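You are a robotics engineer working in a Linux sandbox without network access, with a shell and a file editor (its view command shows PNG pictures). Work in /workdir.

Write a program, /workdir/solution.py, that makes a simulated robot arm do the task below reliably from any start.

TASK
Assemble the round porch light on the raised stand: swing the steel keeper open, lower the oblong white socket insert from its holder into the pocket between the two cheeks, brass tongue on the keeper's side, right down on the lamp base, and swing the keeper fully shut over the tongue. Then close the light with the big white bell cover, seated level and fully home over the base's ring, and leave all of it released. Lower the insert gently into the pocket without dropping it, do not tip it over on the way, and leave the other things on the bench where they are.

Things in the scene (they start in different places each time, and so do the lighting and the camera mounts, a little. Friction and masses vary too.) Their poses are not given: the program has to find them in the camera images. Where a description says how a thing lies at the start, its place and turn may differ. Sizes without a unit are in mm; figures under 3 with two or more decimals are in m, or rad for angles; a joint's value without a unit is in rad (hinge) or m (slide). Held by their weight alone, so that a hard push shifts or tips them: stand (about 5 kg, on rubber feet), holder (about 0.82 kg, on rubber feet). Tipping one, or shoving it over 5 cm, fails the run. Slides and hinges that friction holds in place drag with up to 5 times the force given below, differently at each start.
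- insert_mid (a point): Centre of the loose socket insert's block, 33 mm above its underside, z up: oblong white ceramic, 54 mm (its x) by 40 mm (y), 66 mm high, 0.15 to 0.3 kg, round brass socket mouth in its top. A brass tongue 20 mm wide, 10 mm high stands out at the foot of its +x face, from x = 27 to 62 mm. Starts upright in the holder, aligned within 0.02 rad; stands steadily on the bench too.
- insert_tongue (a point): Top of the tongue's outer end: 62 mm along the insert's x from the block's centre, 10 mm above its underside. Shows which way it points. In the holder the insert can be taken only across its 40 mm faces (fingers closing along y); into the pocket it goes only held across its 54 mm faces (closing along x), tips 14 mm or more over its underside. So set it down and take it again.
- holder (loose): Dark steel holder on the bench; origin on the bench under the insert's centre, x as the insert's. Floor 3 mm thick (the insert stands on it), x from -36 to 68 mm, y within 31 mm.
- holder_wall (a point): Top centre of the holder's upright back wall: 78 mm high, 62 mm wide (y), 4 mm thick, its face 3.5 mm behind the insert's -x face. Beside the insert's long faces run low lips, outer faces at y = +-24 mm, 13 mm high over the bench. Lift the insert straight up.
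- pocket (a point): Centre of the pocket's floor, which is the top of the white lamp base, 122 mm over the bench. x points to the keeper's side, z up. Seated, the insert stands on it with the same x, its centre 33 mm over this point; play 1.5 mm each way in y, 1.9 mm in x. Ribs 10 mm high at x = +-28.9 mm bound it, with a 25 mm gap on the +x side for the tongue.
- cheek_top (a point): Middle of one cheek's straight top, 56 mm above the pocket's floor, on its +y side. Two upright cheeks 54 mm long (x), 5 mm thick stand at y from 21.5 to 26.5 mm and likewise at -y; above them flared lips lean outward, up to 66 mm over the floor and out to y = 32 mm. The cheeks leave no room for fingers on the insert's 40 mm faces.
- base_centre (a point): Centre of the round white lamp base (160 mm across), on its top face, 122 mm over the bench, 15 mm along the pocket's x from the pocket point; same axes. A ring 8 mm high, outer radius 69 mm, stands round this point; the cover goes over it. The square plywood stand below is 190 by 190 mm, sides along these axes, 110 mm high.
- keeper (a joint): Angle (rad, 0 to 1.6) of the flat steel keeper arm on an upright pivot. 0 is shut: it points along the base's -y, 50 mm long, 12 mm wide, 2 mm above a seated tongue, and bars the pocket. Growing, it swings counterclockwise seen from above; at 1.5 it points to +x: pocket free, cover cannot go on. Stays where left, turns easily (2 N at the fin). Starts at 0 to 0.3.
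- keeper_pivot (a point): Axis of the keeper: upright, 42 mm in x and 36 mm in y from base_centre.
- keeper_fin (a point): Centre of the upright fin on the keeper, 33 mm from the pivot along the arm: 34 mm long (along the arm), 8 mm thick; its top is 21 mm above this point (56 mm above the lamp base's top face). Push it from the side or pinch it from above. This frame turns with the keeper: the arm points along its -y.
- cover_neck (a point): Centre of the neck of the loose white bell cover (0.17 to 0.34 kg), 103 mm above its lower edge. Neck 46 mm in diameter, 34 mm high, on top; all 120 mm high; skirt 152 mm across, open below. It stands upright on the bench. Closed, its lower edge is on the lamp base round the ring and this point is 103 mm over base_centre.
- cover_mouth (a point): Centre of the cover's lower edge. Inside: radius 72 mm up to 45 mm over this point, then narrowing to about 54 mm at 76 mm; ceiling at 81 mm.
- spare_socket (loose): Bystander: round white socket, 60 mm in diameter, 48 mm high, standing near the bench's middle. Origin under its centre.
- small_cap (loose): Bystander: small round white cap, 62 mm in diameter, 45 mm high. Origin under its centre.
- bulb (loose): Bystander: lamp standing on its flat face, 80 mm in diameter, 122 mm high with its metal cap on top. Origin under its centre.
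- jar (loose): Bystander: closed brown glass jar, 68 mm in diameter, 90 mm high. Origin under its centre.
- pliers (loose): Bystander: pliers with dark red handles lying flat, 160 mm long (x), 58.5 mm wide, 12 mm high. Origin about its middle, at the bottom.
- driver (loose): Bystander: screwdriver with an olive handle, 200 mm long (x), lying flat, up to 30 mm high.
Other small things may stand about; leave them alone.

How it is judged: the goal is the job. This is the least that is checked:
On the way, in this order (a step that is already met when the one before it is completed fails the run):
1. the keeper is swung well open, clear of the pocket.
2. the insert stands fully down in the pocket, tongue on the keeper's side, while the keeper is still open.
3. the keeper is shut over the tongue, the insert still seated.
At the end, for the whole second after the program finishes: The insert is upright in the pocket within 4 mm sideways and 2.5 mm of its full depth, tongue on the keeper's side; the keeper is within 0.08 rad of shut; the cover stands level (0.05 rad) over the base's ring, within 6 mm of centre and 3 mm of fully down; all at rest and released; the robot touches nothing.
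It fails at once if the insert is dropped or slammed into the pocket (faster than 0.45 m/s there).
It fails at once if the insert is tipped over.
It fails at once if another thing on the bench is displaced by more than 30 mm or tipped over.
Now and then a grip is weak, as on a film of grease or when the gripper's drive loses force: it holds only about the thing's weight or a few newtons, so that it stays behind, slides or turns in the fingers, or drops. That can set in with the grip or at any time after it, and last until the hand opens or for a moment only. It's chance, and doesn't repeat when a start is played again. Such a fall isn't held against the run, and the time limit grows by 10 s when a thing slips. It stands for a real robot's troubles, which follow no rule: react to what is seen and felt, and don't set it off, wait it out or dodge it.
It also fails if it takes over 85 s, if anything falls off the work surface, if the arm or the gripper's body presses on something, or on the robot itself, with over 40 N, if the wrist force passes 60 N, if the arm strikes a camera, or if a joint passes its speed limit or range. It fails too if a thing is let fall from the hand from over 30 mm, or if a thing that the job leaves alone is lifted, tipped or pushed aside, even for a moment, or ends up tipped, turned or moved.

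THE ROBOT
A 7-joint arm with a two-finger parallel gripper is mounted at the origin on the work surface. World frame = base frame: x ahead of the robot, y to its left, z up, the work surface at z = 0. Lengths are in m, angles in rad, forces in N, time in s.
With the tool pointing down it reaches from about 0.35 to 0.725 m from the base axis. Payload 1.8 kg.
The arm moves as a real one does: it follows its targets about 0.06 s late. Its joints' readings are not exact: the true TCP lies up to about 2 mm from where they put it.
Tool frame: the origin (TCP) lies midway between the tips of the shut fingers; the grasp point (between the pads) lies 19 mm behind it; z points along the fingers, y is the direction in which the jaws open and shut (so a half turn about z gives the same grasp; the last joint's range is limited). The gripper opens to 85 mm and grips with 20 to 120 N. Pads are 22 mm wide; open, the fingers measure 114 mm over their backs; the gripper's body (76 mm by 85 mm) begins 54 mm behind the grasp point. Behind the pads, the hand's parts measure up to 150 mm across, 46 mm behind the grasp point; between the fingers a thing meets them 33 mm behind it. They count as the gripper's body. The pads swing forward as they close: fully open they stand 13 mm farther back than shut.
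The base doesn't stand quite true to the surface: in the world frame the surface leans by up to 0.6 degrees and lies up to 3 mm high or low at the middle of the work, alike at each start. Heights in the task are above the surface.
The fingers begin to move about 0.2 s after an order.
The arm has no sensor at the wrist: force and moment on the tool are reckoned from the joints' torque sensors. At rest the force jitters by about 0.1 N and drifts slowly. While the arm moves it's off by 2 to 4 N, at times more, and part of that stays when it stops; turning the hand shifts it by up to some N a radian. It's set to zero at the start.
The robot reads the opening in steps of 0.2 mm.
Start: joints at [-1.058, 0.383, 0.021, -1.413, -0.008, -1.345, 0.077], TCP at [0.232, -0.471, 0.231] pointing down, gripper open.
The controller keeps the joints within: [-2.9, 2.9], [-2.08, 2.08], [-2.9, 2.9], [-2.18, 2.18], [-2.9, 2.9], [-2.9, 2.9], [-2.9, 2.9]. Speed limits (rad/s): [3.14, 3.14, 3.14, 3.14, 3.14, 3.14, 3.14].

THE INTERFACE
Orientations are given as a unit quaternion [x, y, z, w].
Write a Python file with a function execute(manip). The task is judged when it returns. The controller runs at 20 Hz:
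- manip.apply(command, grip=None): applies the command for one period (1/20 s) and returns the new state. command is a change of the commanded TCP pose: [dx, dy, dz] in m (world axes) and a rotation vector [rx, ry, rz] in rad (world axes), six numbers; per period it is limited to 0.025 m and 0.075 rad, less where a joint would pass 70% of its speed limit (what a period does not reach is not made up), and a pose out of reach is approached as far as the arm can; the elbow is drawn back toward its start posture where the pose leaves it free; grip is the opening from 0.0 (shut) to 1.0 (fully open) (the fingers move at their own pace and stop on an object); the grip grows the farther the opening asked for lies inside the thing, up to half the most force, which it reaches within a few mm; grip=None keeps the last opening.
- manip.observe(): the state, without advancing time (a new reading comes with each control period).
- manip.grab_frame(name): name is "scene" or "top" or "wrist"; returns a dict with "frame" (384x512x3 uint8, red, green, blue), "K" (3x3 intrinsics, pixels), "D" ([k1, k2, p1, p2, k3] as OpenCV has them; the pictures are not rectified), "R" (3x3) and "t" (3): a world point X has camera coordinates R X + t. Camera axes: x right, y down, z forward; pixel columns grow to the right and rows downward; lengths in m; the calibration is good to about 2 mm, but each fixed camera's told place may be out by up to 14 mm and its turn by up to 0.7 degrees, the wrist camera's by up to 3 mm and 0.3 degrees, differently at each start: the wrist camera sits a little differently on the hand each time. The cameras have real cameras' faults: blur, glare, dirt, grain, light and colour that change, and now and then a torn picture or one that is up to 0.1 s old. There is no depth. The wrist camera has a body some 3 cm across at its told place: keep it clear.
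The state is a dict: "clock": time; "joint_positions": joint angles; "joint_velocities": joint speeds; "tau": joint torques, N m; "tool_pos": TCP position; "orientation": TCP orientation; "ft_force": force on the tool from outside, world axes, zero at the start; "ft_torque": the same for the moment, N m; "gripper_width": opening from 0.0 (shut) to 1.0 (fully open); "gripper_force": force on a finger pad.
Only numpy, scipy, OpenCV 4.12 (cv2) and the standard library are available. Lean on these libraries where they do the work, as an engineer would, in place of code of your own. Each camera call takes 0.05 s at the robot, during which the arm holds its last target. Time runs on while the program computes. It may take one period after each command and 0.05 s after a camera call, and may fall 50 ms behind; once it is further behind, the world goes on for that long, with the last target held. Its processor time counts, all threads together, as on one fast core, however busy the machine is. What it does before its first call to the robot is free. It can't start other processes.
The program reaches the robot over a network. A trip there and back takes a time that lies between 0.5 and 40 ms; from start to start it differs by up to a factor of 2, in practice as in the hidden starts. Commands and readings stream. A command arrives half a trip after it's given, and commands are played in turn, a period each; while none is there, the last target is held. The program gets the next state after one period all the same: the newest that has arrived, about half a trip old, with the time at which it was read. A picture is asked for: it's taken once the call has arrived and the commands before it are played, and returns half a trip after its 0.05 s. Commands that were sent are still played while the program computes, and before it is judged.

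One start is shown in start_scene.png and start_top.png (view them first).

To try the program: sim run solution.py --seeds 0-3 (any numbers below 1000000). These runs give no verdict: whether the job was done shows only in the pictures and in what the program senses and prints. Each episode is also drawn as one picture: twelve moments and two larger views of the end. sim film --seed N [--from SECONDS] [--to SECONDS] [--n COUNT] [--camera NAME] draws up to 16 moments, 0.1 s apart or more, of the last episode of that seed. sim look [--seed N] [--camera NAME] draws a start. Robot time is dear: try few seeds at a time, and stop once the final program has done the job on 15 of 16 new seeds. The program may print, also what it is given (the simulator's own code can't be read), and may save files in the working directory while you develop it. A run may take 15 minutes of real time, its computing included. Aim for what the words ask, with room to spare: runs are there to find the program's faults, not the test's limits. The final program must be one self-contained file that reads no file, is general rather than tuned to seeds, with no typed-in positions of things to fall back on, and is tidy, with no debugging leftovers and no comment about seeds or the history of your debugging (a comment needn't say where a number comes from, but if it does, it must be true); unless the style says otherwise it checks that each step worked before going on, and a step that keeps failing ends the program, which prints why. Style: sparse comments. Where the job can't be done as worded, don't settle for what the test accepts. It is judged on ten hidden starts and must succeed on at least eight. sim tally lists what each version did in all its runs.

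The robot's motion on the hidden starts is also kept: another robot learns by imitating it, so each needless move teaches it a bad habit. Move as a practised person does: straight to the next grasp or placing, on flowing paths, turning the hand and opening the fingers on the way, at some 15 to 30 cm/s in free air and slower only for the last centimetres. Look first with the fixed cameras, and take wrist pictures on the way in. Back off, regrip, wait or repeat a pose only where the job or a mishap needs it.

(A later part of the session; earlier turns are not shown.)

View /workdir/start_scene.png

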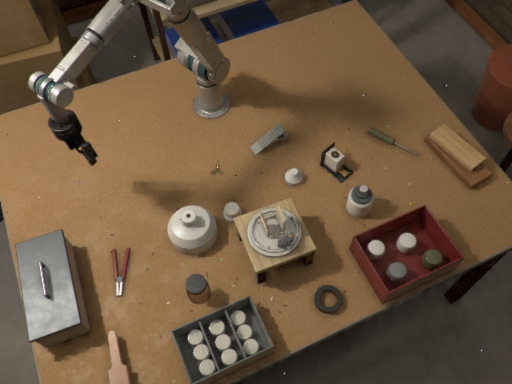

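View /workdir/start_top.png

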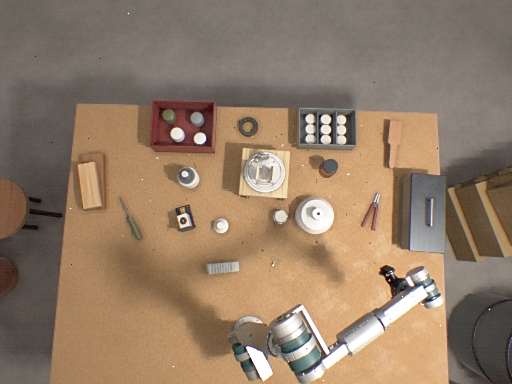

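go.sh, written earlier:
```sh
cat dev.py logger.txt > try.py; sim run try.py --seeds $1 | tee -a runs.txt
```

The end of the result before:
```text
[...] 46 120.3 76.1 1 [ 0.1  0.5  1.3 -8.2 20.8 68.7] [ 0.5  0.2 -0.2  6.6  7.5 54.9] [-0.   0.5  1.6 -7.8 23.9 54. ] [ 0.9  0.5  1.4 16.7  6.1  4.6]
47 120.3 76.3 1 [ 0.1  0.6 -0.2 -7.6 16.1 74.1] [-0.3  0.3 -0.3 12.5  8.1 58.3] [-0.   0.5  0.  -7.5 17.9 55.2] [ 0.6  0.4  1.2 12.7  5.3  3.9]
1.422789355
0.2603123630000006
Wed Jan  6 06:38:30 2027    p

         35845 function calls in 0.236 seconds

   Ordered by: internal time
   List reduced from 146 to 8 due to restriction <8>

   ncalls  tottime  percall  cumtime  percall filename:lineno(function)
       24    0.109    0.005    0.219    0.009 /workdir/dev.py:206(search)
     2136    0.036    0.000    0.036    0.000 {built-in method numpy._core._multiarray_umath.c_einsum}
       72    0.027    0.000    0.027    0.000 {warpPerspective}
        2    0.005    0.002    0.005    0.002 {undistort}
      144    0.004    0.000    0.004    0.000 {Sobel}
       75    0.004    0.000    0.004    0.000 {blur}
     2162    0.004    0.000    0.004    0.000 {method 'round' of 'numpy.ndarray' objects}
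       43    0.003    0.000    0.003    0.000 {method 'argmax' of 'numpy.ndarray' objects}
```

```bash
cd /workdir && cat dev.py
```

```bash
cd /workdir && cat go.sh logger.txt t10.py tr.py show.py; ls; ls d; tail -60 runs.txt
```

```text
"""Assemble the porch light: open the keeper, seat the insert, shut the keeper, fit the cover."""
import cv2
import numpy as np
from numpy.lib.stride_tricks import sliding_window_view
from scipy.optimize import least_squares
from scipy.spatial.transform import Rotation

cv2.setNumThreads(1)

MM = 1e-3
UP = np.array([0.0, 0.0, 1.0])
QUARTER = np.pi / 2

# ---------------------------------------------------------------- geometry
# A pose is [x, y, z, yaw, pitch, roll]. The hand's frame is the tool's, turned over so that z is up.

BASE_TOP = 122 * MM
POCKET = np.array([-15, 0, 122]) * MM
PIVOT = np.array([42, 36, 122]) * MM
INSERT_HEIGHT = 66 * MM
HOLDER_FLOOR = 3 * MM
COVER_HEIGHT = 120 * MM
FULL_OPENING = 85 * MM


def pose_of(x=0.0, y=0.0, z=0.0, yaw=0.0):
    return np.array([x, y, z, yaw, 0.0, 0.0])


def matrix(pose):
    m = np.eye(4)
    m[:3, :3] = Rotation.from_euler("ZYX", pose[3:]).as_matrix()
    m[:3, 3] = pose[:3]
    return m


def unmatrix(m):
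    return np.r_[m[:3, 3], Rotation.from_matrix(m[:3, :3]).as_euler("ZYX")]


def carry(m, points):
    return np.asarray(points) @ m[:3, :3].T + m[:3, 3]


def wrap(angle):
    return (angle + np.pi) % (2 * np.pi) - np.pi


def unit(v):
    return v / np.linalg.norm(v, axis=-1, keepdims=True)


# ---------------------------------------------------------------- edge models
# A model has rows [point, tangent, outward normal, colour]; the colour is the mix of
# red, green and blue that is stronger inside the edge than outside. Sizes are in mm.

WHITE = (-0.6, 0.0, 1.0)
WOOD = (-0.4, 1.0, 0.0)
BRASS = (0.6, 0.2, -0.8)
DARK = (-0.7, -0.3, 0.0)
NO_BLUE = (0.0, 0.0, -1.0)


def edges(points, tangents, normals, colour):
    parts = np.broadcast_arrays(points * MM, tangents, normals, colour)
    return np.stack(parts, axis=1).astype(float)


def line(a, b, normal, colour, step=3.0):
    a, b = np.array(a, float), np.array(b, float)
    n = max(2, round(np.linalg.norm(b - a) / step))
    return edges(np.linspace(a, b, n), unit(b - a), normal, colour)


def circle(radius, z, colour, n, centre=(0, 0)):
    a = np.arange(n) * 2 * np.pi / n
    normals = np.c_[np.cos(a), np.sin(a), np.zeros(n)]
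    return edges(normals * radius + [*centre, z], np.cross(UP, normals), normals, colour)


def rectangle(x0, x1, y0, y1, z, colour, step=3.0, corner=3.0):
    xa, xb, ya, yb = x0 + corner, x1 - corner, y0 + corner, y1 - corner
    return np.vstack([line((xa, y0, z), (xb, y0, z), (0, -1, 0), colour, step),
                      line((xa, y1, z), (xb, y1, z), (0, 1, 0), colour, step),
                      line((x0, ya, z), (x0, yb, z), (-1, 0, 0), colour, step),
                      line((x1, ya, z), (x1, yb, z), (1, 0, 0), colour, step)])


def box(x0, x1, y0, y1, z0, z1):
    return np.array([[x0, y0, z0], [x1, y1, z1]]) * MM


def tongue(z):
    return np.vstack([line((30, s * 10, z), (60, s * 10, z), (0, s, 0), BRASS, 2) for s in (-1, 1)]
                     + [line((62, -8, z), (62, 8, z), (1, 0, 0), BRASS, 2)])


class Model:
    """Edges of a thing; the near ones count only where they face the camera, the far ones elsewhere."""

    def __init__(self, parts, solids=(), near=(), far=()):
        groups = [(part, side) for side, group in ((0, parts), (1, near), (-1, far)) for part in group]
        self.edges = np.vstack([part for part, _ in groups])
        self.sides = np.concatenate([np.full(len(part), side) for part, side in groups])
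        self.solids = solids

    def outline(self, pose, eye):
        eye = carry(np.linalg.inv(matrix(pose)), eye)
        return self.edges[self.sides * np.sum(self.edges[:, 2] * (eye - self.edges[:, 0]), axis=1) >= 0]


PIVOT_CAP = circle(4.5, 146, BRASS, 12, (42, 36))
CHEEKS = [box(-42, 12, 21, 32, 122, 188), box(-42, 12, -32, -21, 122, 188)]
INSERT_BLOCK = box(-26, 26, -19, 19, 0, 65)

STAND_OUTLINE = Model([rectangle(-94.7, 94.7, -94.7, 94.7, 108.5, WOOD, 6), circle(79.6, 120.3, WHITE, 72)])
STAND = Model([STAND_OUTLINE.edges, PIVOT_CAP], CHEEKS)
MOUTH = np.vstack([circle(15.1, 66.8, NO_BLUE, 28), circle(4.25, 67.1, BRASS, 16)])
INSERT_TOP = Model([MOUTH, rectangle(-26.5, 26.5, -19.7, 19.7, 65, WHITE)])
INSERT = Model([INSERT_TOP.edges, tongue(10)], [INSERT_BLOCK])
INSERT_HELD = Model([MOUTH], [INSERT_BLOCK], near=[tongue(0)], far=[tongue(10)])
HOLDER = Model([rectangle(-36, 68, -31, 31, 0, DARK, 5), rectangle(-27, 27, -20, 20, 66, WHITE, 4),
                circle(14, 66, DARK, 16), rectangle(27, 62, -10, 10, 10, BRASS, 5)])
COVER = Model([circle(6.8, 120, DARK, 24)], near=[circle(75.7, 0, WHITE, 60)], far=[circle(76.1, 48.5, WHITE, 60)])
KEEPER_LINES = [line((x, -48, z), (x, -18, z), (1, 0, 0), DARK, 2)
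                for x, z in ((-3.7, 55.5), (3.7, 55.5), (-6, 14), (6, 14))]
KEEPER_LINES += [line((-3, -50, z), (3, -50, z), (0, 1, 0), DARK, 1) for z in (55.5, 13)]
LAMP_DISC = Model([circle(80, 122, WHITE, 40)])
INSERT_MOUTH = Model([circle(14, 66, NO_BLUE, 16), circle(24, 66, WHITE, 16)])
PADS = Model([part for s in (-1, 1) for part in (
    line((-7, s * 42.9, 13), (7, s * 42.9, 13), (0, -s, 0), DARK, 1.0),
    line((10, s * 44, 13), (10, s * 48, 13), (1, 0, 0), DARK, 0.4),
    line((-10.6, s * 42.9, 17), (-10.6, s * 42.9, 36), (0, -s, 0), DARK, 1.5))])


def hand_solids(width):
    half = width / MM / 2
    back = 13 * (width / FULL_OPENING) ** 2
    right = [box(-14, 14, half - 1.5, half + 17, back - 2, 55), box(-20, 20, half + 2, 76, back + 38, 80)]
    return right + [b * [1, -1, 1] for b in right] + [box(-20, 20, -40, 40, 86, 95)]


# ---------------------------------------------------------------- vision

class View:
    """A rectified picture, the pose of its camera and the solids that block its sight."""

    def __init__(self, image, K, to_camera, blockers=()):
        self.image, self.K, self.to_camera, self.blockers = image, K, to_camera, list(blockers)
        self.eye = np.linalg.inv(to_camera)[:3, 3]

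    @classmethod
    def of(cls, shot):
        K, to_camera = np.array(shot["K"], float), np.eye(4)
        to_camera[:3, :3], to_camera[:3, 3] = shot["R"], shot["t"]
        image = cv2.undistort(shot["frame"], K, np.array(shot["D"], float))
        return cls(cv2.GaussianBlur(image.astype(np.float32), (0, 0), 0.7), K, to_camera)

    def seen_from(self, frame):
        """The same view, with world coordinates replaced by those of the given frame."""
        return View(self.image, self.K, self.to_camera @ frame)

    def project(self, points):
        p = carry(self.to_camera, points) @ self.K.T
        return p[..., :2] / p[..., 2:]

    def sample(self, pixels):
        return cv2.remap(self.image, pixels.astype(np.float32), None, cv2.INTER_LINEAR,
                         borderMode=cv2.BORDER_REPLICATE)

    def plan(self, corner, cell, shape, z):
        """The picture laid on the plane at height z; columns run along x, rows along y."""
        grid = np.array([[cell, 0, corner[0]], [0, cell, corner[1]], [0, 0, z], [0, 0, 1]])
        return cv2.warpPerspective(self.image, self.K @ self.to_camera[:3] @ grid, shape,
                                   flags=cv2.INTER_LINEAR | cv2.WARP_INVERSE_MAP,
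                                   borderMode=cv2.BORDER_REPLICATE)

    def sees(self, points, blockers=()):
        pixels = self.project(points)
        seen = np.all((pixels > 6) & (pixels < np.array(self.image.shape[1::-1]) - 7), axis=1)
        for frame, solids in [*blockers, *self.blockers]:
            inverse = np.linalg.inv(frame)
            eye = carry(inverse, self.eye)
            rays = carry(inverse, points) - eye + 1e-9
            for solid in solids:
                hits = (solid[:, None] - eye) / rays
                enter, leave = hits.min(0).max(1), hits.max(0).min(1)
                seen &= (enter > leave) | (enter > 1) | (leave < 0)
        return seen

    def visible(self, model, pose):
        frame, rows = matrix(pose), model.outline(pose, self.eye)
        return rows[self.sees(carry(frame, rows[:, 0]), [(frame, model.solids)])]

    def profiles(self, rows, pose, reach):
        """Pixel, outward direction and colour contrast across each edge, in half-pixel steps."""
        frame = matrix(pose)
        pixel, ahead, outside = (self.project(carry(frame, rows[:, 0] + MM * d))
                                 for d in (0, rows[:, 1], rows[:, 2]))
        normal = unit(ahead - pixel)[:, ::-1] * [1, -1]
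        normal *= np.where(np.sum(normal * (outside - pixel), axis=1, keepdims=True) < 0, -1, 1)
        offsets = np.arange(-reach - 1, reach + 1.25, 0.5)
        colours = self.sample(pixel[:, None] + normal[:, None] * offsets[:, None])
        return pixel, normal, colours[:, :-4] - colours[:, 4:]

    def search(self, rows, z, low, high, yaws, cell):
        """Best edge match, and its yaw, for each cell of the area from low to high."""
        pad = int(np.linalg.norm(rows[:, 0, :2], axis=1).max() / cell) + 2
        shape = np.round((np.array(high) - low) / cell).astype(int) + 1
        scores = np.zeros((len(yaws), shape[1], shape[0]), np.float32)
        turns = Rotation.from_euler("z", yaws).as_matrix()[:, :2, :2]
        layers, member = np.unique(np.c_[rows[:, 0, 2], rows[:, 3]], axis=0, return_inverse=True)
        for index, (height, *colour) in enumerate(layers):
            plan = self.plan(np.array(low) - pad * cell, cell, shape + 2 * pad, z + height)
            plan = cv2.transform(plan, np.float32([colour]))
            slope = np.stack([cv2.Sobel(plan, -1, 1, 0), cv2.Sobel(plan, -1, 0, 1)])
            size = np.hypot(*slope)
            slope /= size + cv2.blur(size, (25, 25)) + 2
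            windows = sliding_window_view(slope, scores.shape[1:], axis=(1, 2))
            layer = rows[member.ravel() == index]
            for score, turn in zip(scores, turns):
                i, j = (np.round(turn @ layer[:, 0, :2].T / cell).astype(int) + pad)
                score -= np.einsum("an,anyx->yx", np.float32(turn @ layer[:, 2, :2].T), windows[:, j, i])
        return scores.max(0) / len(rows), np.asarray(yaws)[scores.argmax(0)]

    def find(self, model, guess, reach, yaws, cell=1.5 * MM):
        low = guess[:2] - reach
        score, yaw = self.search(model.outline(guess, self.eye), guess[2], low, guess[:2] + reach, yaws, cell)
        j, i = np.unravel_index(score.argmax(), score.shape)
        return pose_of(*(low + cell * np.array([i, j])), guess[2], yaw[j, i]), score[j, i]

    def fit(self, model, guess, spread, reaches=(6, 3, 2)):
        """Pose whose edges lie on the picture's, and the share of visible edges that agree."""
        pose = guess
        for reach in reaches:
            rows = self.visible(model, pose)
            if len(rows) < 15:
                return guess, 0.0
            pixel, normal, contrast = self.profiles(rows, pose, reach)
            contrast = np.einsum("nkc,nc->nk", contrast, rows[:, 3])
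            peak = contrast[:, 1:-1].argmax(1) + 1
            before, top, after = (contrast[np.arange(len(rows)), peak + d] for d in (-1, 0, 1))
            shift = np.clip((after - before) / np.maximum(2 * (2 * top - before - after), 1e-3), -1, 1)
            target = pixel + normal * ((peak + shift) / 2 - reach)[:, None]
            strength = np.maximum(top, 0) * (top >= np.maximum(before, after))
            weight = strength / (strength + 8)

            def misses(p):
                return np.sum((self.project(carry(matrix(p), rows[:, 0])) - target) * normal, axis=1)

            def residuals(p):
                miss = misses(p) / 0.5
                return np.r_[weight * np.sign(miss) * np.sqrt(np.log1p(miss ** 2)), (p - guess) / spread]

            pose = least_squares(residuals, pose, x_scale=spread, max_nfev=8, ftol=1e-3).x
        return pose, np.mean((np.abs(misses(pose)) < 1) & (weight > 0.35))


AREA_LOW, AREA_HIGH, CELL = np.array([0.15, -0.55]), np.array([0.8, 0.55]), 4 * MM
AREA_SHAPE = np.round((AREA_HIGH - AREA_LOW) / CELL).astype(int) + 1
ALL_YAWS = np.arange(-24, 24) * np.pi / 24
STANDING = np.array([6 * MM, 6 * MM, 4 * MM, 0.06, 0.006, 0.006])
ASKEW = np.array([6 * MM, 6 * MM, 6 * MM, 0.06, 0.03, 0.03])


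def locate(views, rough, model, yaws, candidates, away_from=None):
    """Pose and score of a thing in each fixed view; the views may disagree by some centimetres."""
    slack = np.ones((9, 9), np.uint8)
    votes = sum(cv2.dilate(v.search(rough.edges, 0, AREA_LOW, AREA_HIGH, [0], CELL)[0], slack) for v in views)
    votes = cv2.blur(votes, (5, 5))
    if away_from is not None:
        cv2.circle(votes, cell_of(away_from), round(0.11 / CELL), 0, -1)
    found = []
    for _ in range(candidates):
        cell = cv2.minMaxLoc(votes)[3]
        cv2.circle(votes, cell, 12, 0, -1)
        guess = pose_of(*(AREA_LOW + CELL * np.array(cell)))
        found.append([v.find(model, guess, 25 * MM, yaws, 2.5 * MM) for v in views])
    return max(found, key=lambda sights: sum(score for _, score in sights))


def blend(sights, shifts=(0, 0)):
    """One pose from the fixed views' sightings, each moved by that view's known error."""
    poses = np.array([pose + shift for (pose, _), shift in zip(sights, shifts)])
    scores = np.array([max(score, 0.01) for _, score in sights])
    pose = np.average(poses, axis=0, weights=scores ** 3)
    pose[3] = poses[scores.argmax(), 3]
    return pose


def cell_of(point):
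    return np.round((point[:2] - AREA_LOW) / CELL).astype(int).tolist()


def clutter(view, shift):
    """Cells of the work area that do not look like bare bench."""
    plan = cv2.GaussianBlur(view.plan(AREA_LOW - shift[:2], CELL, AREA_SHAPE, 0), (0, 0), 0.8)
    wide, near = (np.log((plan + 10) / (cv2.medianBlur(plan.astype(np.uint8), k) + 10.0)) for k in (61, 11))
    odd = (np.ptp(wide, axis=2) > 0.22) | (wide.mean(2) < -0.8) | (np.abs(near).max(2) > 0.2)
    return cv2.morphologyEx(odd.astype(np.uint8), cv2.MORPH_OPEN, np.ones((2, 2), np.uint8))


def keeper_angle(view, stand, expected):
    """The angle at which the keeper's edges show best; the expected one wins a close call."""
    angles = np.arange(-0.06, 1.66, 0.01)
    turns = Rotation.from_euler("z", angles).as_matrix().transpose(0, 2, 1)
    scores = np.zeros(len(angles))
    for rows in KEEPER_LINES:
        inside, outside = (carry(matrix(stand), (rows[:, 0] + d * rows[:, 2]) @ turns + PIVOT)
                           for d in (-0.7 * MM, 0.7 * MM))
        step = view.sample(view.project(outside)) - view.sample(view.project(inside))
        step /= np.linalg.norm(step, axis=2, keepdims=True) + 12
        step *= view.sees(inside.reshape(-1, 3)).reshape(len(angles), -1, 1)
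        scores += np.linalg.norm(step.mean(1), axis=1)
    print("   fin", round(angles[scores.argmax()], 2), round(scores.max(), 2), round(scores[np.abs(angles - angles[scores.argmax()]) > 0.1].max(), 2), "expected", round(expected, 2))  #DBG
    return angles[np.argmax(scores * (1 + 0.35 * np.exp(-((angles - expected) / 0.15) ** 2)))]


# ---------------------------------------------------------------- motion
< truncated lines 320-638 >
...the {what}")
        arm.held_width = arm.width

    def release(self, opening):
        arm = self.arm
        width, arm.held_width, arm.opening = arm.width, None, opening
        arm.wait(lambda: arm.width > width + 3 * MM, 1.0)

    def lower(self, held, seat, narrows, tolerance, dodge):
        """Bring the held thing down on its seat. Where it catches, the wrist moment tells on
        which side, and the hand lifts a little and shifts by dodge toward that side."""
        arm = self.arm
        hand = pose_of(yaw=arm.goal[3] + wrap(seat[3] - held[3] - arm.goal[3]))
        if np.hypot(*held[4:]) > 0.04:
            hand[4:] = unmatrix(matrix(pose_of(yaw=seat[3])) @ np.linalg.inv(matrix(held)))[4:]
        hand[:3] = seat[:3] - carry(matrix(hand), held[:3])
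        arm.move((hand - arm.goal) * LEVEL, 0.1)
        arm.run(leave=10)
        for _ in range(TRIES):
            short = arm.touch_down(hand[2], 0.11, narrows, tolerance)
            moment = arm.push[3:] - np.cross((held[2] - SENSOR_HEIGHT) * UP, arm.push[:3])
            print("lower short", round(short * 1e3, 1), ((arm.position - hand[:3]) * 1e3).round(1), arm.push.round(2), (np.cross(UP, moment) / arm.push[2] * 1e3).round())  #DBG
            if short < min(narrows) / 2:
                return
            print("it caught on the way down")
            arm.then(pose_of(z=6 * MM), CLIMB_SPEED, ramp=0.2)
            arm.then(pose_of(*dodge * unit(np.cross(UP, moment))[:2]), ramp=0.2)
            arm.run(limit=np.inf, touching=True)
            arm.loads = [arm.load] * 8
        raise Mishap("it does not go down")

    def find_lost(self, what, rough, model, turn):
        """Look for a thing that is not where it was meant to be: under the hand, then all over the bench."""
        arm, yaws = self.arm, ALL_YAWS if turn else [0]
        self.rise(max(self.floor()(arm.goal[None, :2])[0] + 0.03, self.look_height))
        levels = [self.stand[2], self.stand[2] + BASE_TOP, self.stand[2] + BASE_TOP + 8 * MM]
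        for _ in range(3):
            self.look()
            found, _ = max((self.view.find(model, pose_of(*arm.goal[:2], z), 0.1, yaws, 3 * MM) for z in levels),
                           key=lambda found: found[1])
            found = self.spot(model, found, 6 * MM, turn, spread=ASKEW)
            if found is not None:
                return found
            found = blend(locate(self.fixed_views(), rough, model, yaws, 5), self.shifts)
            if not 0.33 < np.hypot(*found[:2]) < 0.73:
                break
            self.go(pose_of(*found[:2], self.look_height, allowed_yaw(arm.goal[3], found)))
        raise Failure(f"the {what} is not standing upright anywhere within reach")

    # ------------------------------------------------------------ stand and keeper

    def fork(self, angle, slack=0.0, z=FORK_HEIGHT):
        """Hand pose astride the fin, moved by slack toward the side to which it opens."""
        point = carry(matrix(pose_of(*PIVOT[:2], z, angle)), [slack, -FORK_RADIUS, 0])
        flip = np.pi * np.round((bearing(self.stand) - self.stand[3] + QUARTER - KEEPER_OPEN / 2) / np.pi)
        return leaned(pose_of(*self.on_stand(point), self.stand[3] + angle - QUARTER + flip))

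    def find_stand(self):
        self.go(self.fork(0.15, z=0.23), opening=28 * MM)
        self.stand = self.sight("stand", lambda: self.spot(STAND_OUTLINE, self.stand, 36 * MM, 0.1))
        turns = [self.stand + pose_of(yaw=k * QUARTER) for k in (0, 1, -1, 2)]
        brass = [(self.view.profiles(PIVOT_CAP, turn, 2)[2] @ BRASS).max(1).mean() for turn in turns]
        if max(brass) > 2 * brass[0] + 5:
            self.stand = self.view.fit(STAND, turns[np.argmax(brass)], STANDING)[0]
        self.keeper = np.clip(keeper_angle(self.view, self.stand, 0.15), 0.0, 0.3)
        centre = self.on_stand(BASE_TOP * UP)
        self.shifts = [pose_of(*(centre - pose[:3])[:2]) * (score > 0.33) for pose, score in self.sights["stand"]]

    def swing_keeper(self, to, gap, leaving_gap):
        """Straddle the fin, lead it round its pivot with one pad, and rise off it."""
        arm, start, side = self.arm, self.keeper, np.sign(to - 0.8)
        slack = side * (gap - FIN_THICKNESS) / 2
        arm.travel(self.fork(start, z=CHEEK_TOP + 10 * MM), self.floor())
        arm.run(leave=len(arm.plan) * 2 // 3)
        arm.opening = (28 if start > 0.5 or side > 0 else 20) * MM
        arm.then(self.fork(start) - arm.goal, 0.12, overlap=6)
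        arm.run(leave=3, limit=15)
        arm.opening = gap

        # The arm is soft: it is led ahead of the arc by as much as the keeper's friction holds it back.
        done = np.r_[np.cumsum(profile(abs(to - start) / TURN_SPEED)), np.ones(30)]
        lead = lag = 0.0
        for share in done:
            angle = start + share * (to - start)
            due = self.fork(angle, min(3 * share, 1) * slack)
            along = side * unit((self.fork(angle, MM) - self.fork(angle))[:3])
            arm.add((due + pose_of(*lead * along) - arm.goal)[None])
            arm.step(touching=True)
            lag = (due[:3] - arm.position) @ along
            lead = np.clip(lead + np.clip(0.15 * (lag - 1.0 * MM), -MM, MM), 0, 30 * MM)
            if share > 0.999 and lag < 1.5 * MM or arm.state["gripper_force"] > 10:
                break
        print("swing lag", round(lag * 1e3, 1), "lead", round(lead * 1e3, 1), round(arm.state["gripper_force"], 1))  #DBG
        self.keeper = angle - side * lag / FORK_RADIUS
        arm.opening = leaving_gap
        arm.move((self.fork(self.keeper) - arm.goal) * [1, 1, 0, 0, 0, 0], ramp=0.2)
        arm.move(pose_of(z=CHEEK_TOP + 16 * MM - FORK_HEIGHT), CLIMB_SPEED, start=1)
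        arm.run(leave=1, touching=True)
        seen = self.sight("stand", lambda: self.spot(STAND, self.stand, 6 * MM))
        self.keeper = keeper_angle(self.view, seen, self.keeper)
        print("keeper", round(self.keeper, 2))  #DBG

    def open_keeper(self):
        self.swing_keeper(KEEPER_OPEN, 20 * MM, 68 * MM)
        if self.keeper < 1.35:
            raise Mishap(f"the keeper stands at {self.keeper:.2f} rad")

    def shut_keeper(self):
        self.swing_keeper(KEEPER_SHUT, 14 * MM, 20 * MM)
        if self.keeper > 0.055:
            raise Mishap(f"the keeper stands at {self.keeper:.2f} rad")

    def leave_keeper(self):
        self.rise(self.stand[2] + CHEEK_TOP + 30 * MM)
        seen = self.sight("stand", lambda: self.spot(STAND, self.stand, 20 * MM, 0.1))
        self.stand, self.keeper = seen, keeper_angle(self.view, seen, self.keeper)

    # ------------------------------------------------------------ insert

    def free_place(self):
        """A clear place on the way from the holder to the stand, and the height to clear to get there."""
        busy = np.maximum(*(clutter(view, shift) for view, shift in zip(self.fixed, self.shifts)))
        corners = self.on_stand(np.array([[x, y, 110] for x in (-103, 103) for y in (-103, 103)]) * MM)
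        hidden = [v.eye + (c - v.eye) * v.eye[2] / (v.eye[2] - c[2]) for v in self.fixed for c in corners]
        cv2.fillConvexPoly(busy, cv2.convexHull(np.array([cell_of(c) for c in [*corners, *hidden]])), 1)
        holder = cell_of(carry(matrix(self.holder), [16 * MM, 0, 0]))
        others = cv2.circle(busy.copy(), holder, round(0.105 / CELL), 0, -1)
        cv2.circle(busy, holder, round(0.05 / CELL), 1, -1)
        room = cv2.distanceTransform(1 - busy, cv2.DIST_L2, 5) * CELL
        points = AREA_LOW + CELL * np.indices(busy.shape)[::-1].transpose(1, 2, 0)
        reach, *legs = (np.linalg.norm(points - p, axis=2) for p in (0, self.holder[:2], self.stand[:2]))
        cost = sum(legs) + 10 * np.maximum(0.08 - room, 0) + 10 * ((reach < 0.375) | (reach > 0.68) | (room < 0.068))
        best = np.unravel_index(cost.argmin(), cost.shape)
        if cost[best] > 10:
            raise Failure("there is no clear place to set the insert down")
        way = cv2.line(np.zeros_like(busy), cell_of(self.holder), cell_of(points[best]), 1, round(0.12 / CELL))
        print("place", points[best], room[best], (way & others).any())  #DBG
        return points[best], CLUTTER_TOP if (way & others).any() else HOLDER_TOP

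    def take_insert(self, across, width, hover, opening):
        """Grip the standing insert with the hand turned by across; returns its pose in the hand."""
        arm = self.arm
        yaw = arm.nearest_yaw(self.insert[3] + across, self.insert, np.pi)
        if across:
            preferred = allowed_yaw(self.fork(0)[3], self.insert)
            yaw = preferred + wrap(2 * (self.insert[3] + across - preferred)) / 2
            yaw = yaw if abs(yaw - allowed_yaw(yaw, self.insert)) < 0.2 else arm.nearest_yaw(yaw, self.insert, np.pi)
        above = pose_of(*self.insert[:3] + hover * UP, yaw)
        if np.linalg.norm((above - arm.goal)[:2]) < 8 * MM and arm.goal[2] < above[2]:
            arm.move(pose_of(z=above[2] - arm.goal[2]), CLIMB_SPEED)
            arm.then((above - arm.goal) * LEVEL, overlap=8)
            arm.opening = opening
            arm.run(leave=1)
        else:
            self.go(above, opening=opening)
        guess = self.insert
        self.insert = self.sight("insert", lambda: self.spot(INSERT, guess, 20 * MM, 0.2))
        if not across:
            self.holder = self.insert
        hand = pose_of(*carry(matrix(self.insert), INSERT_GRIP * UP), yaw + self.insert[3] - guess[3])
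        self.grasp("insert", hand, width)
        return pose_of(z=-INSERT_GRIP, yaw=self.insert[3] - hand[3])

    def set_insert_down(self, held):
        arm, (place, top) = self.arm, self.place
        shut = self.fork(0)[3]
        self.insert = pose_of(*place, self.holder[2] - HOLDER_FLOOR, self.stand[3] + allowed_yaw(shut, place) - shut)
        z = self.insert[2] - held[2]
        hand = pose_of(*place, z + 6 * MM, arm.nearest_yaw(self.insert[3] - held[3], place, 2 * np.pi))
        arm.travel(hand, self.floor(-held[2], 0.065, top))
        arm.run(leave=8, limit=15)
        height = arm.touch_down(z, CREEP)
        print("set down", round(height * 1e3, 1))  #DBG
        self.release(FULL_OPENING)

    def lower_into_pocket(self, held):
        arm = self.arm
        spread = np.array([3 * MM, 0.5 * MM, 3 * MM, 0.004, 0.004, 0.01])

        def read():
            now = self.in_hand(INSERT_HELD, held, spread)
            if now is None:
                return None
            self.view.blockers.append((self.hand @ matrix(now), [box(-30, 65, -23, 23, -2, 68)]))
            stand = self.spot(STAND, self.stand, 6 * MM)
            return None if stand is None else (now, stand)

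        self.held = held
        yaw = arm.nearest_yaw(self.stand[3] - held[3], self.stand, 2 * np.pi)
        above = pose_of(*self.on_stand(POCKET + (INSERT_HEIGHT + 10 * MM + INSERT_GRIP) * UP), yaw)
        self.go(above, self.floor(INSERT_GRIP, 0.065), ramp=0.9)
        self.held, self.stand = self.sight("insert over the pocket", read)
        self.lower(self.held, self.pocket(), (56 * MM, 10 * MM), 0.9 * MM, -1.6 * MM)
        self.release(68 * MM)
        self.rise(self.stand[2] + CHEEK_TOP + 14 * MM)
        self.insert = self.sight("insert", lambda: self.spot(INSERT_HELD, self.pocket(), 8 * MM, heights=(0, 10 * MM)))
        if not self.insert_seated():
            raise Mishap("the insert is not fully down")

    def pocket(self):
        return pose_of(*self.on_stand(POCKET), self.stand[3])

    def insert_seated(self):
        off = self.insert - self.pocket()
        return np.hypot(*off[:2]) < 6 * MM and off[2] < 5 * MM and abs(wrap(off[3])) < 0.2

    def seat_insert(self):
        if np.linalg.norm((self.insert - self.holder)[:2]) < 25 * MM:
            self.held = self.take_insert(0, 40 * MM, 0.133, 68 * MM)
            self.set_insert_down(self.held)
        self.lower_into_pocket(self.take_insert(QUARTER, 54 * MM, 66 * MM, FULL_OPENING))

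    def recover_insert(self):
        if self.arm.held_width:
            self.rise(self.arm.goal[2] + 10 * MM)
            self.set_insert_down(self.held)
        else:
            self.release(FULL_OPENING if self.arm.goal[2] > 0.2 else 68 * MM)
            self.look_height = 0.17
            self.insert = self.find_lost("insert", INSERT_MOUTH, INSERT, 0.1)
        return self.insert_seated()

    # ------------------------------------------------------------ cover

    def fit_cover(self):
        arm = self.arm
        yaw = allowed_yaw(arm.goal[3], self.cover)
        self.go(pose_of(*self.cover[:3] + 0.155 * UP, yaw), opening=72 * MM)
        self.cover = self.sight("cover", lambda: self.spot(COVER, self.cover, 24 * MM))
        self.grasp("cover", pose_of(*carry(matrix(self.cover), COVER_GRIP * UP), yaw), 46 * MM)
        spread = np.array([3 * MM, 1 * MM, 4 * MM, 0.001, 0.02, 0.005])
        above = pose_of(*self.on_stand((CHEEK_TOP + 12 * MM + COVER_GRIP) * UP), allowed_yaw(yaw, self.stand))
        self.go(above, self.floor(COVER_GRIP, 0.08), ramp=0.9)
        held = self.sight("cover in the hand", lambda: self.in_hand(COVER, pose_of(z=-COVER_GRIP), spread))
        seat = pose_of(*self.on_stand(BASE_TOP * UP), above[3] + held[3])
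        self.lower(held, seat, (8 * MM,), 1.5 * MM, 2.5 * MM)
        self.release(72 * MM)
        self.rise(seat[2] + 0.15)
        self.cover = self.sight("cover", lambda: self.spot(COVER, seat, 12 * MM, spread=ASKEW))
        if not self.cover_seated():
            raise Mishap("the cover is not fully home")

    def cover_seated(self):
        off = self.cover[:3] - self.on_stand(BASE_TOP * UP)
        return np.hypot(*off[:2]) < 5 * MM and off[2] < 4.5 * MM and np.hypot(*self.cover[4:]) < 0.04

    def recover_cover(self):
        arm = self.arm
        if arm.held_width:
            self.rise(self.stand[2] + CHEEK_TOP + 12 * MM + COVER_GRIP)
            self.go(pose_of(*self.cover[:3] + 0.12 * UP, allowed_yaw(arm.goal[3], self.cover)), self.floor(0.11, 0.08))
            arm.touch_down(self.cover[2] + COVER_GRIP, 0.05)
        self.release(72 * MM)
        self.look_height = 0.29 if np.linalg.norm((arm.goal - self.stand)[:2]) < 0.2 else 0.22
        self.cover = self.find_lost("cover", COVER, COVER, 0)
        return self.cover_seated()

    def run(self):
        self.retry("finding the stand", self.find_stand, lambda: None)
        self.insert = self.holder = blend(self.sights["holder"], self.shifts)
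        self.cover = blend(self.sights["cover"], self.shifts)
        self.place = self.free_place()
        self.retry("opening the keeper", self.open_keeper, self.leave_keeper)
        self.retry("seating the insert", self.seat_insert, self.recover_insert)
        self.retry("shutting the keeper", self.shut_keeper, self.leave_keeper)
        self.retry("fitting the cover", self.fit_cover, self.recover_cover)


def execute(manip):
    try:
        Job(manip).run()
        print("done: insert seated, keeper shut, cover home")
    except Failure as failure:
        print(f"stopped: {failure}")
```

```text
cat dev.py logger.txt > try.py; sim run try.py --seeds $1 | tee -a runs.txt


_notes = []
def NOTE(view, model, pose):
    name = [k for k, v in globals().items() if v is model][0]
    _notes.append((len(_Rec.frames) - 1, name, pose, view.to_camera, list(view.blockers)))
    return name
class _Rec:
    frames = []
    def __init__(s, m): s.m = m; s.log = []
    def observe(s): return s.m.observe()
    def apply(s, c, g=None):
        import sys
        st = s.m.apply(c, g); a = sys._getframe(1).f_locals['self']
        s.log.append((st, a.pose.copy(), np.array(c), g)); return st
    def grab_frame(s, n):
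        f = s.m.grab_frame(n); f['name'] = n; f['clock'] = s.log[-1][0]['clock'] if s.log else 0; s.frames.append(f); return f
_execute = execute
def execute(m):
    import pickle, os, traceback
    np.set_printoptions(suppress=True, linewidth=160)
    r = _Rec(m)
    try: _execute(r)
    except Exception: print(traceback.format_exc())
    tag = os.urandom(2).hex(); print('LOG', tag)
    pickle.dump((r.log, r.frames, _notes), open(f'/workdir/d/r_{tag}.pkl', 'wb'))
from dbg import *
import dev,sys,glob,time,cProfile,pstats
from dev import *
np.set_printoptions(precision=1,suppress=True,linewidth=170)
D=[]
for tag in ('9487','fc36','09ff','70d4'):
    log,fr,notes=pickle.load(open(f'd/r_{tag}.pkl','rb'))
    for i,name,pose,T,bl in notes:
        if name=='COVER': v=View.of(fr[i]); pose=pose.copy();pose[3:]=0; D.append((View(v.image,v.K,T,bl),pose))
    V=np.array([l[0]['joint_velocities'] for l in log]); k=np.abs(V).max(1).argsort()[::-1][:4]; print(tag,[(round(log[i][0]['clock'],1),np.abs(V[i]).argmax()+1,round(np.abs(V[i]).max(),2)) for i in k])
for zs,zh,rs,sh in((48.5,120,76.1,0),(47.5,120.3,76.1,0),(47,120.3,76.1,1),(46,120.3,76.1,1),(47,120.3,76.3,1)):
    m=Model([circle(6.8,zh,DARK,24)],near=[circle(75.7,0,WHITE,60)],far=[circle(rs,zs,WHITE,60)]+[circle(60.3,79,WHITE,48)[:]]*sh)
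    R=np.array([np.r_[(lambda r:np.r_[(r[0]-p)[[0,1,2,4,5]]*1e3,r[1]*100])(v.fit(m,p,ASKEW*[1,1,1,.001,1,1]))] for v,p in D]).reshape(4,3,-1)
    print(zs,zh,rs,sh,*R.mean(0),R[:,1].std(0))
g=pickle.load(open('d/g0.pkl','rb'))
class M:
    def grab_frame(s,n): return g[n]
j=Job.__new__(Job); j.manip=M()
for _ in range(2):t=time.process_time();j.survey();print(time.process_time()-t)
cProfile.run('j.survey()','p');pstats.Stats('p').sort_stats('tottime').print_stats(8)
import sys,pickle,numpy as np,dev
np.set_printoptions(precision=1,suppress=True,linewidth=200,sign=' ',floatmode='fixed')
log,fr,notes=pickle.load(open(f'd/r_{sys.argv[1]}.pkl','rb'))
for i,(s,p,c,g) in enumerate(log):
    if float(sys.argv[2])<=s['clock']<=float(sys.argv[3]):
        q=log[max(i-1,0)][1]; e=dev.unmatrix(dev.hand_matrix(s))-q; e[3]=dev.wrap(e[3])
        print('%.2f'%s['clock'],p[:3]*1e3,'%.2f'%p[3],'e',e[:3]*1e3,(e[3:]*1e3).round().astype(int),'F',s['ft_force'],'w %.1f/%.0f %.0f'%(s['gripper_width']*85,g*85,s['gripper_force']))
import sys
from dbg import *
import dev, dbg
sys.modules['vis']=dev
I=[]
for a in sys.argv[1:]:
  tag,_,sel=a.partition(':')
  log,fr,notes=pickle.load(open(f'd/r_{tag}.pkl','rb'))
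  for n,(i,name,pose,T,bl) in enumerate(notes):
    if sel and str(n) not in sel.split(',') and str(n-len(notes)) not in sel.split(','): continue
    v=dev.View.of(fr[i]); v=dev.View(v.image,v.K,T,bl)
    im=cv2.resize(draw(v,[(getattr(dev,name),pose)],k=2),(640,480),interpolation=cv2.INTER_AREA)
    cv2.putText(im,'%s n%d f%d %.1f'%(tag,n,i,fr[i]['clock']),(5,20),0,.7,(255,0,0),2); I.append(im)
save('m.png',grid(I,3))
d
dbg.py
dev.py
exp.py
fk.py
go.sh
grab.py
id1.py
id2.py
id3.py
kin.py
lib.py
logger.txt
m.png
m2.png
p
pics
plot.py
runs.txt
show.py
start_scene.png
start_top.png
survey.py
t1.py
t10.py
t2.py
t3.py
t4.py
t5.py
t6.py
t7.py
t8.py
t9.py
touch.py
tr.py
try.py
vis.py
g0.pkl
g1.pkl
g10.pkl
g11.pkl
g2.pkl
g3.pkl
g4.pkl
g5.pkl
g6.pkl
g7.pkl
g8.pkl
g9.pkl
r_09ff.pkl
r_1d1c.pkl
r_70d4.pkl
r_7469.pkl
r_8048.pkl
r_9487.pkl
r_9a58.pkl
r_a3b6.pkl
r_fc36.pkl
survey.pkl
    place [ 0.37  -0.206] 0.079938 False
    swing lag 1.5 lead 24.6 2.9
    7.77 spot STAND [ 631.1  -51.1   -2.7 -246.7   -4.4   -0.7] [ 0.7  0.4 -0.3  0.8] 0.44 0.86
       fin 1.51 2.8 2.47 expected 1.5
    keeper 1.51
    9.38 spot INSERT [ 518.4 -245.8    0.1 -146.9   -8.4    5.7] [  0.5  -0.7   0.1 -16. ] 0.73 0.91
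    grasp insert 39.2 64 [-0.2 -0.1  0.1]
    set down -0.9
    14.84 spot INSERT [ 369.2 -206.8   -3.2 -245.6    4.4    4.7] [-0.8 -0.8 -0.3  2. ] 0.71 0.8
    grasp insert 53.0 62 [-0.4 -0.4 -0.9]
    18.10 spot INSERT_HELD [  -0.6   -0.2  -26.5 1571.1    4.6   11.9] [-0.6 -0.2  1.5  0.3] 0.64 0.8
    18.10 spot STAND [ 630.4  -51.5   -2.8 -251.3   -3.     5.2] [ 0.  -0.1 -0.4 -3.7] 0.48 0.68
    lower short 1.5 [ 0.5 -0.3  1.5] [ 0.56  0.61  7.96  0.23  0.06 -0.04] [-21.  15.   0.]
    21.11 spot INSERT_HELD [ 615.8  -48.8  120.3 -254.4    6.6    2.6] [ 0.4 -0.5  1.2 -3.1] 0.7 0.81
    swing lag 0.6 lead 10.2 8.6
    25.22 spot STAND [ 630.1  -51.6   -2.4 -250.3   -2.2    2.4] [-0.2 -0.1  0.4  1. ] 0.59 0.75
       fin 0.03 2.89 2.28 expected -0.02
    keeper -0.01
    27.12 spot COVER [529.8 283.1  -2.4  -0.1  -4.2   8.9] [ 1.  -2.6 -2.4 -0.1] 0.83 1.0
    grasp cover 44.3 63 [ 0.4 -0.6  0.2]
    30.78 spot COVER [ -0.6   0.2 -91.2  -0.    9.6   0.2] [-0.6  0.2  0.8 -0. ] 0.55 0.79
    lower short 1.6 [ 0.1 -0.4  1.6] [-1.35  0.8   7.5   0.19  0.47 -0.  ] [-18.  -2.   0.]
    32.99 spot COVER [  630.5   -52.    120.6 -1862.1    11.3     1.8] [ 0.6 -0.   1.4 -0. ] 0.7 0.79
    done: insert seated, keeper shut, cover home
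    LOG fc36
seed 3: ran (33.44 s, 0.82 s of it while the program computed)
  peaks (forces smoothed over 0.04 s; joint_speed as a share of its limit): {'wrist_N': 14.14, 'joint_speed': 0.55}
  printed:
    pads [ 0.7 -0.9  1.8  0.6 -0.   0.1] 0.9864864864864865 [ 75.3  -0.3 143.7]
    3.79 spot STAND_OUTLINE [625.9  -6.1  -2.7  48.6  -9.1   2.9] [ -0.9   8.4  -2.7 -16.9] 0.54 0.87
       fin 0.11 2.66 2.63 expected 0.15
    place [0.522 0.23 ] 0.07590079 False
    swing lag -0.3 lead 19.8 2.8
    6.80 spot STAND [625.1  -5.5  -3.   46.5  -4.5   3.3] [-0.8  0.6 -0.2 -2.1] 0.41 0.87
       fin 1.56 4.18 2.25 expected 1.55
    keeper 1.56
    8.82 spot INSERT [413.4 313.4  -1.6 268.5  -7.6   5.3] [ 0.6  2.8 -1.6  6.7] 0.71 1.0
    grasp insert 39.2 63 [-0.5 -0.9 -0.7]
    set down -0.6
    14.18 spot INSERT [522.9 230.1  -2.3  54.   -4.5   4.3] [0.9 0.1 2.3 5.4] 0.7 0.79
    grasp insert 53.0 66 [ 0.1 -1.5 -2.3]
    17.33 spot INSERT_HELD [  -1.9    0.2  -25.  1572.2   -6.    13.6] [-1.9  0.2  3.   1.4] 0.63 0.83
    17.33 spot STAND [625.2  -7.2  -3.1  49.2  -2.2  -0.7] [-0.7 -1.1 -0.4  0.7] 0.47 0.83
    lower short 1.4 [ 0.5 -0.   1.4] [0.75 0.06 7.17 0.08 0.05 0.  ] [-27.   9.   0.]
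    20.19 spot INSERT_HELD [610.4  -8.4 119.7  66.3  -4.   -0.5] [ 0.5 -0.6  0.8 17. ] 0.67 0.89
    swing lag 0.3 lead 9.0 6.9
    24.30 spot STAND [625.7  -6.7  -2.6  46.8  -9.9   1.3] [ 0.5  0.5  0.5 -2.4] 0.54 0.78
       fin -0.02 3.39 2.26 expected -0.03
    keeper -0.02
    26.21 spot COVER [ 398.9 -266.    -3.3   -0.1   -6.9    7.9] [-0.7  0.5 -3.3 -0.1] 0.8 1.0
    grasp cover 44.3 63 [ 0.6 -0.4 -0.6]
    29.87 spot COVER [  0.1   0.8 -91.4  -0.    5.4   7.6] [ 0.1  0.8  0.6 -0. ] 0.57 0.84
    lower short 1.4 [ 0.5 -0.2  1.4] [ 0.48  0.09  6.27  0.19  0.17 -0.04] [-47.  27.   0.]
    32.08 spot COVER [  625.2    -6.1   120.1 -1560.2    13.8     6.9] [0.4 1.  1.2 0. ] 0.78 0.83
    done: insert seated, keeper shut, cover home
    LOG 09ff
seed 0 drawn, picture: /workdir/pics/film_24_0.png
seed 2 drawn, picture: /workdir/pics/film_24_2.png
seed 3 drawn, picture: /workdir/pics/film_24_3.png
3 run
```

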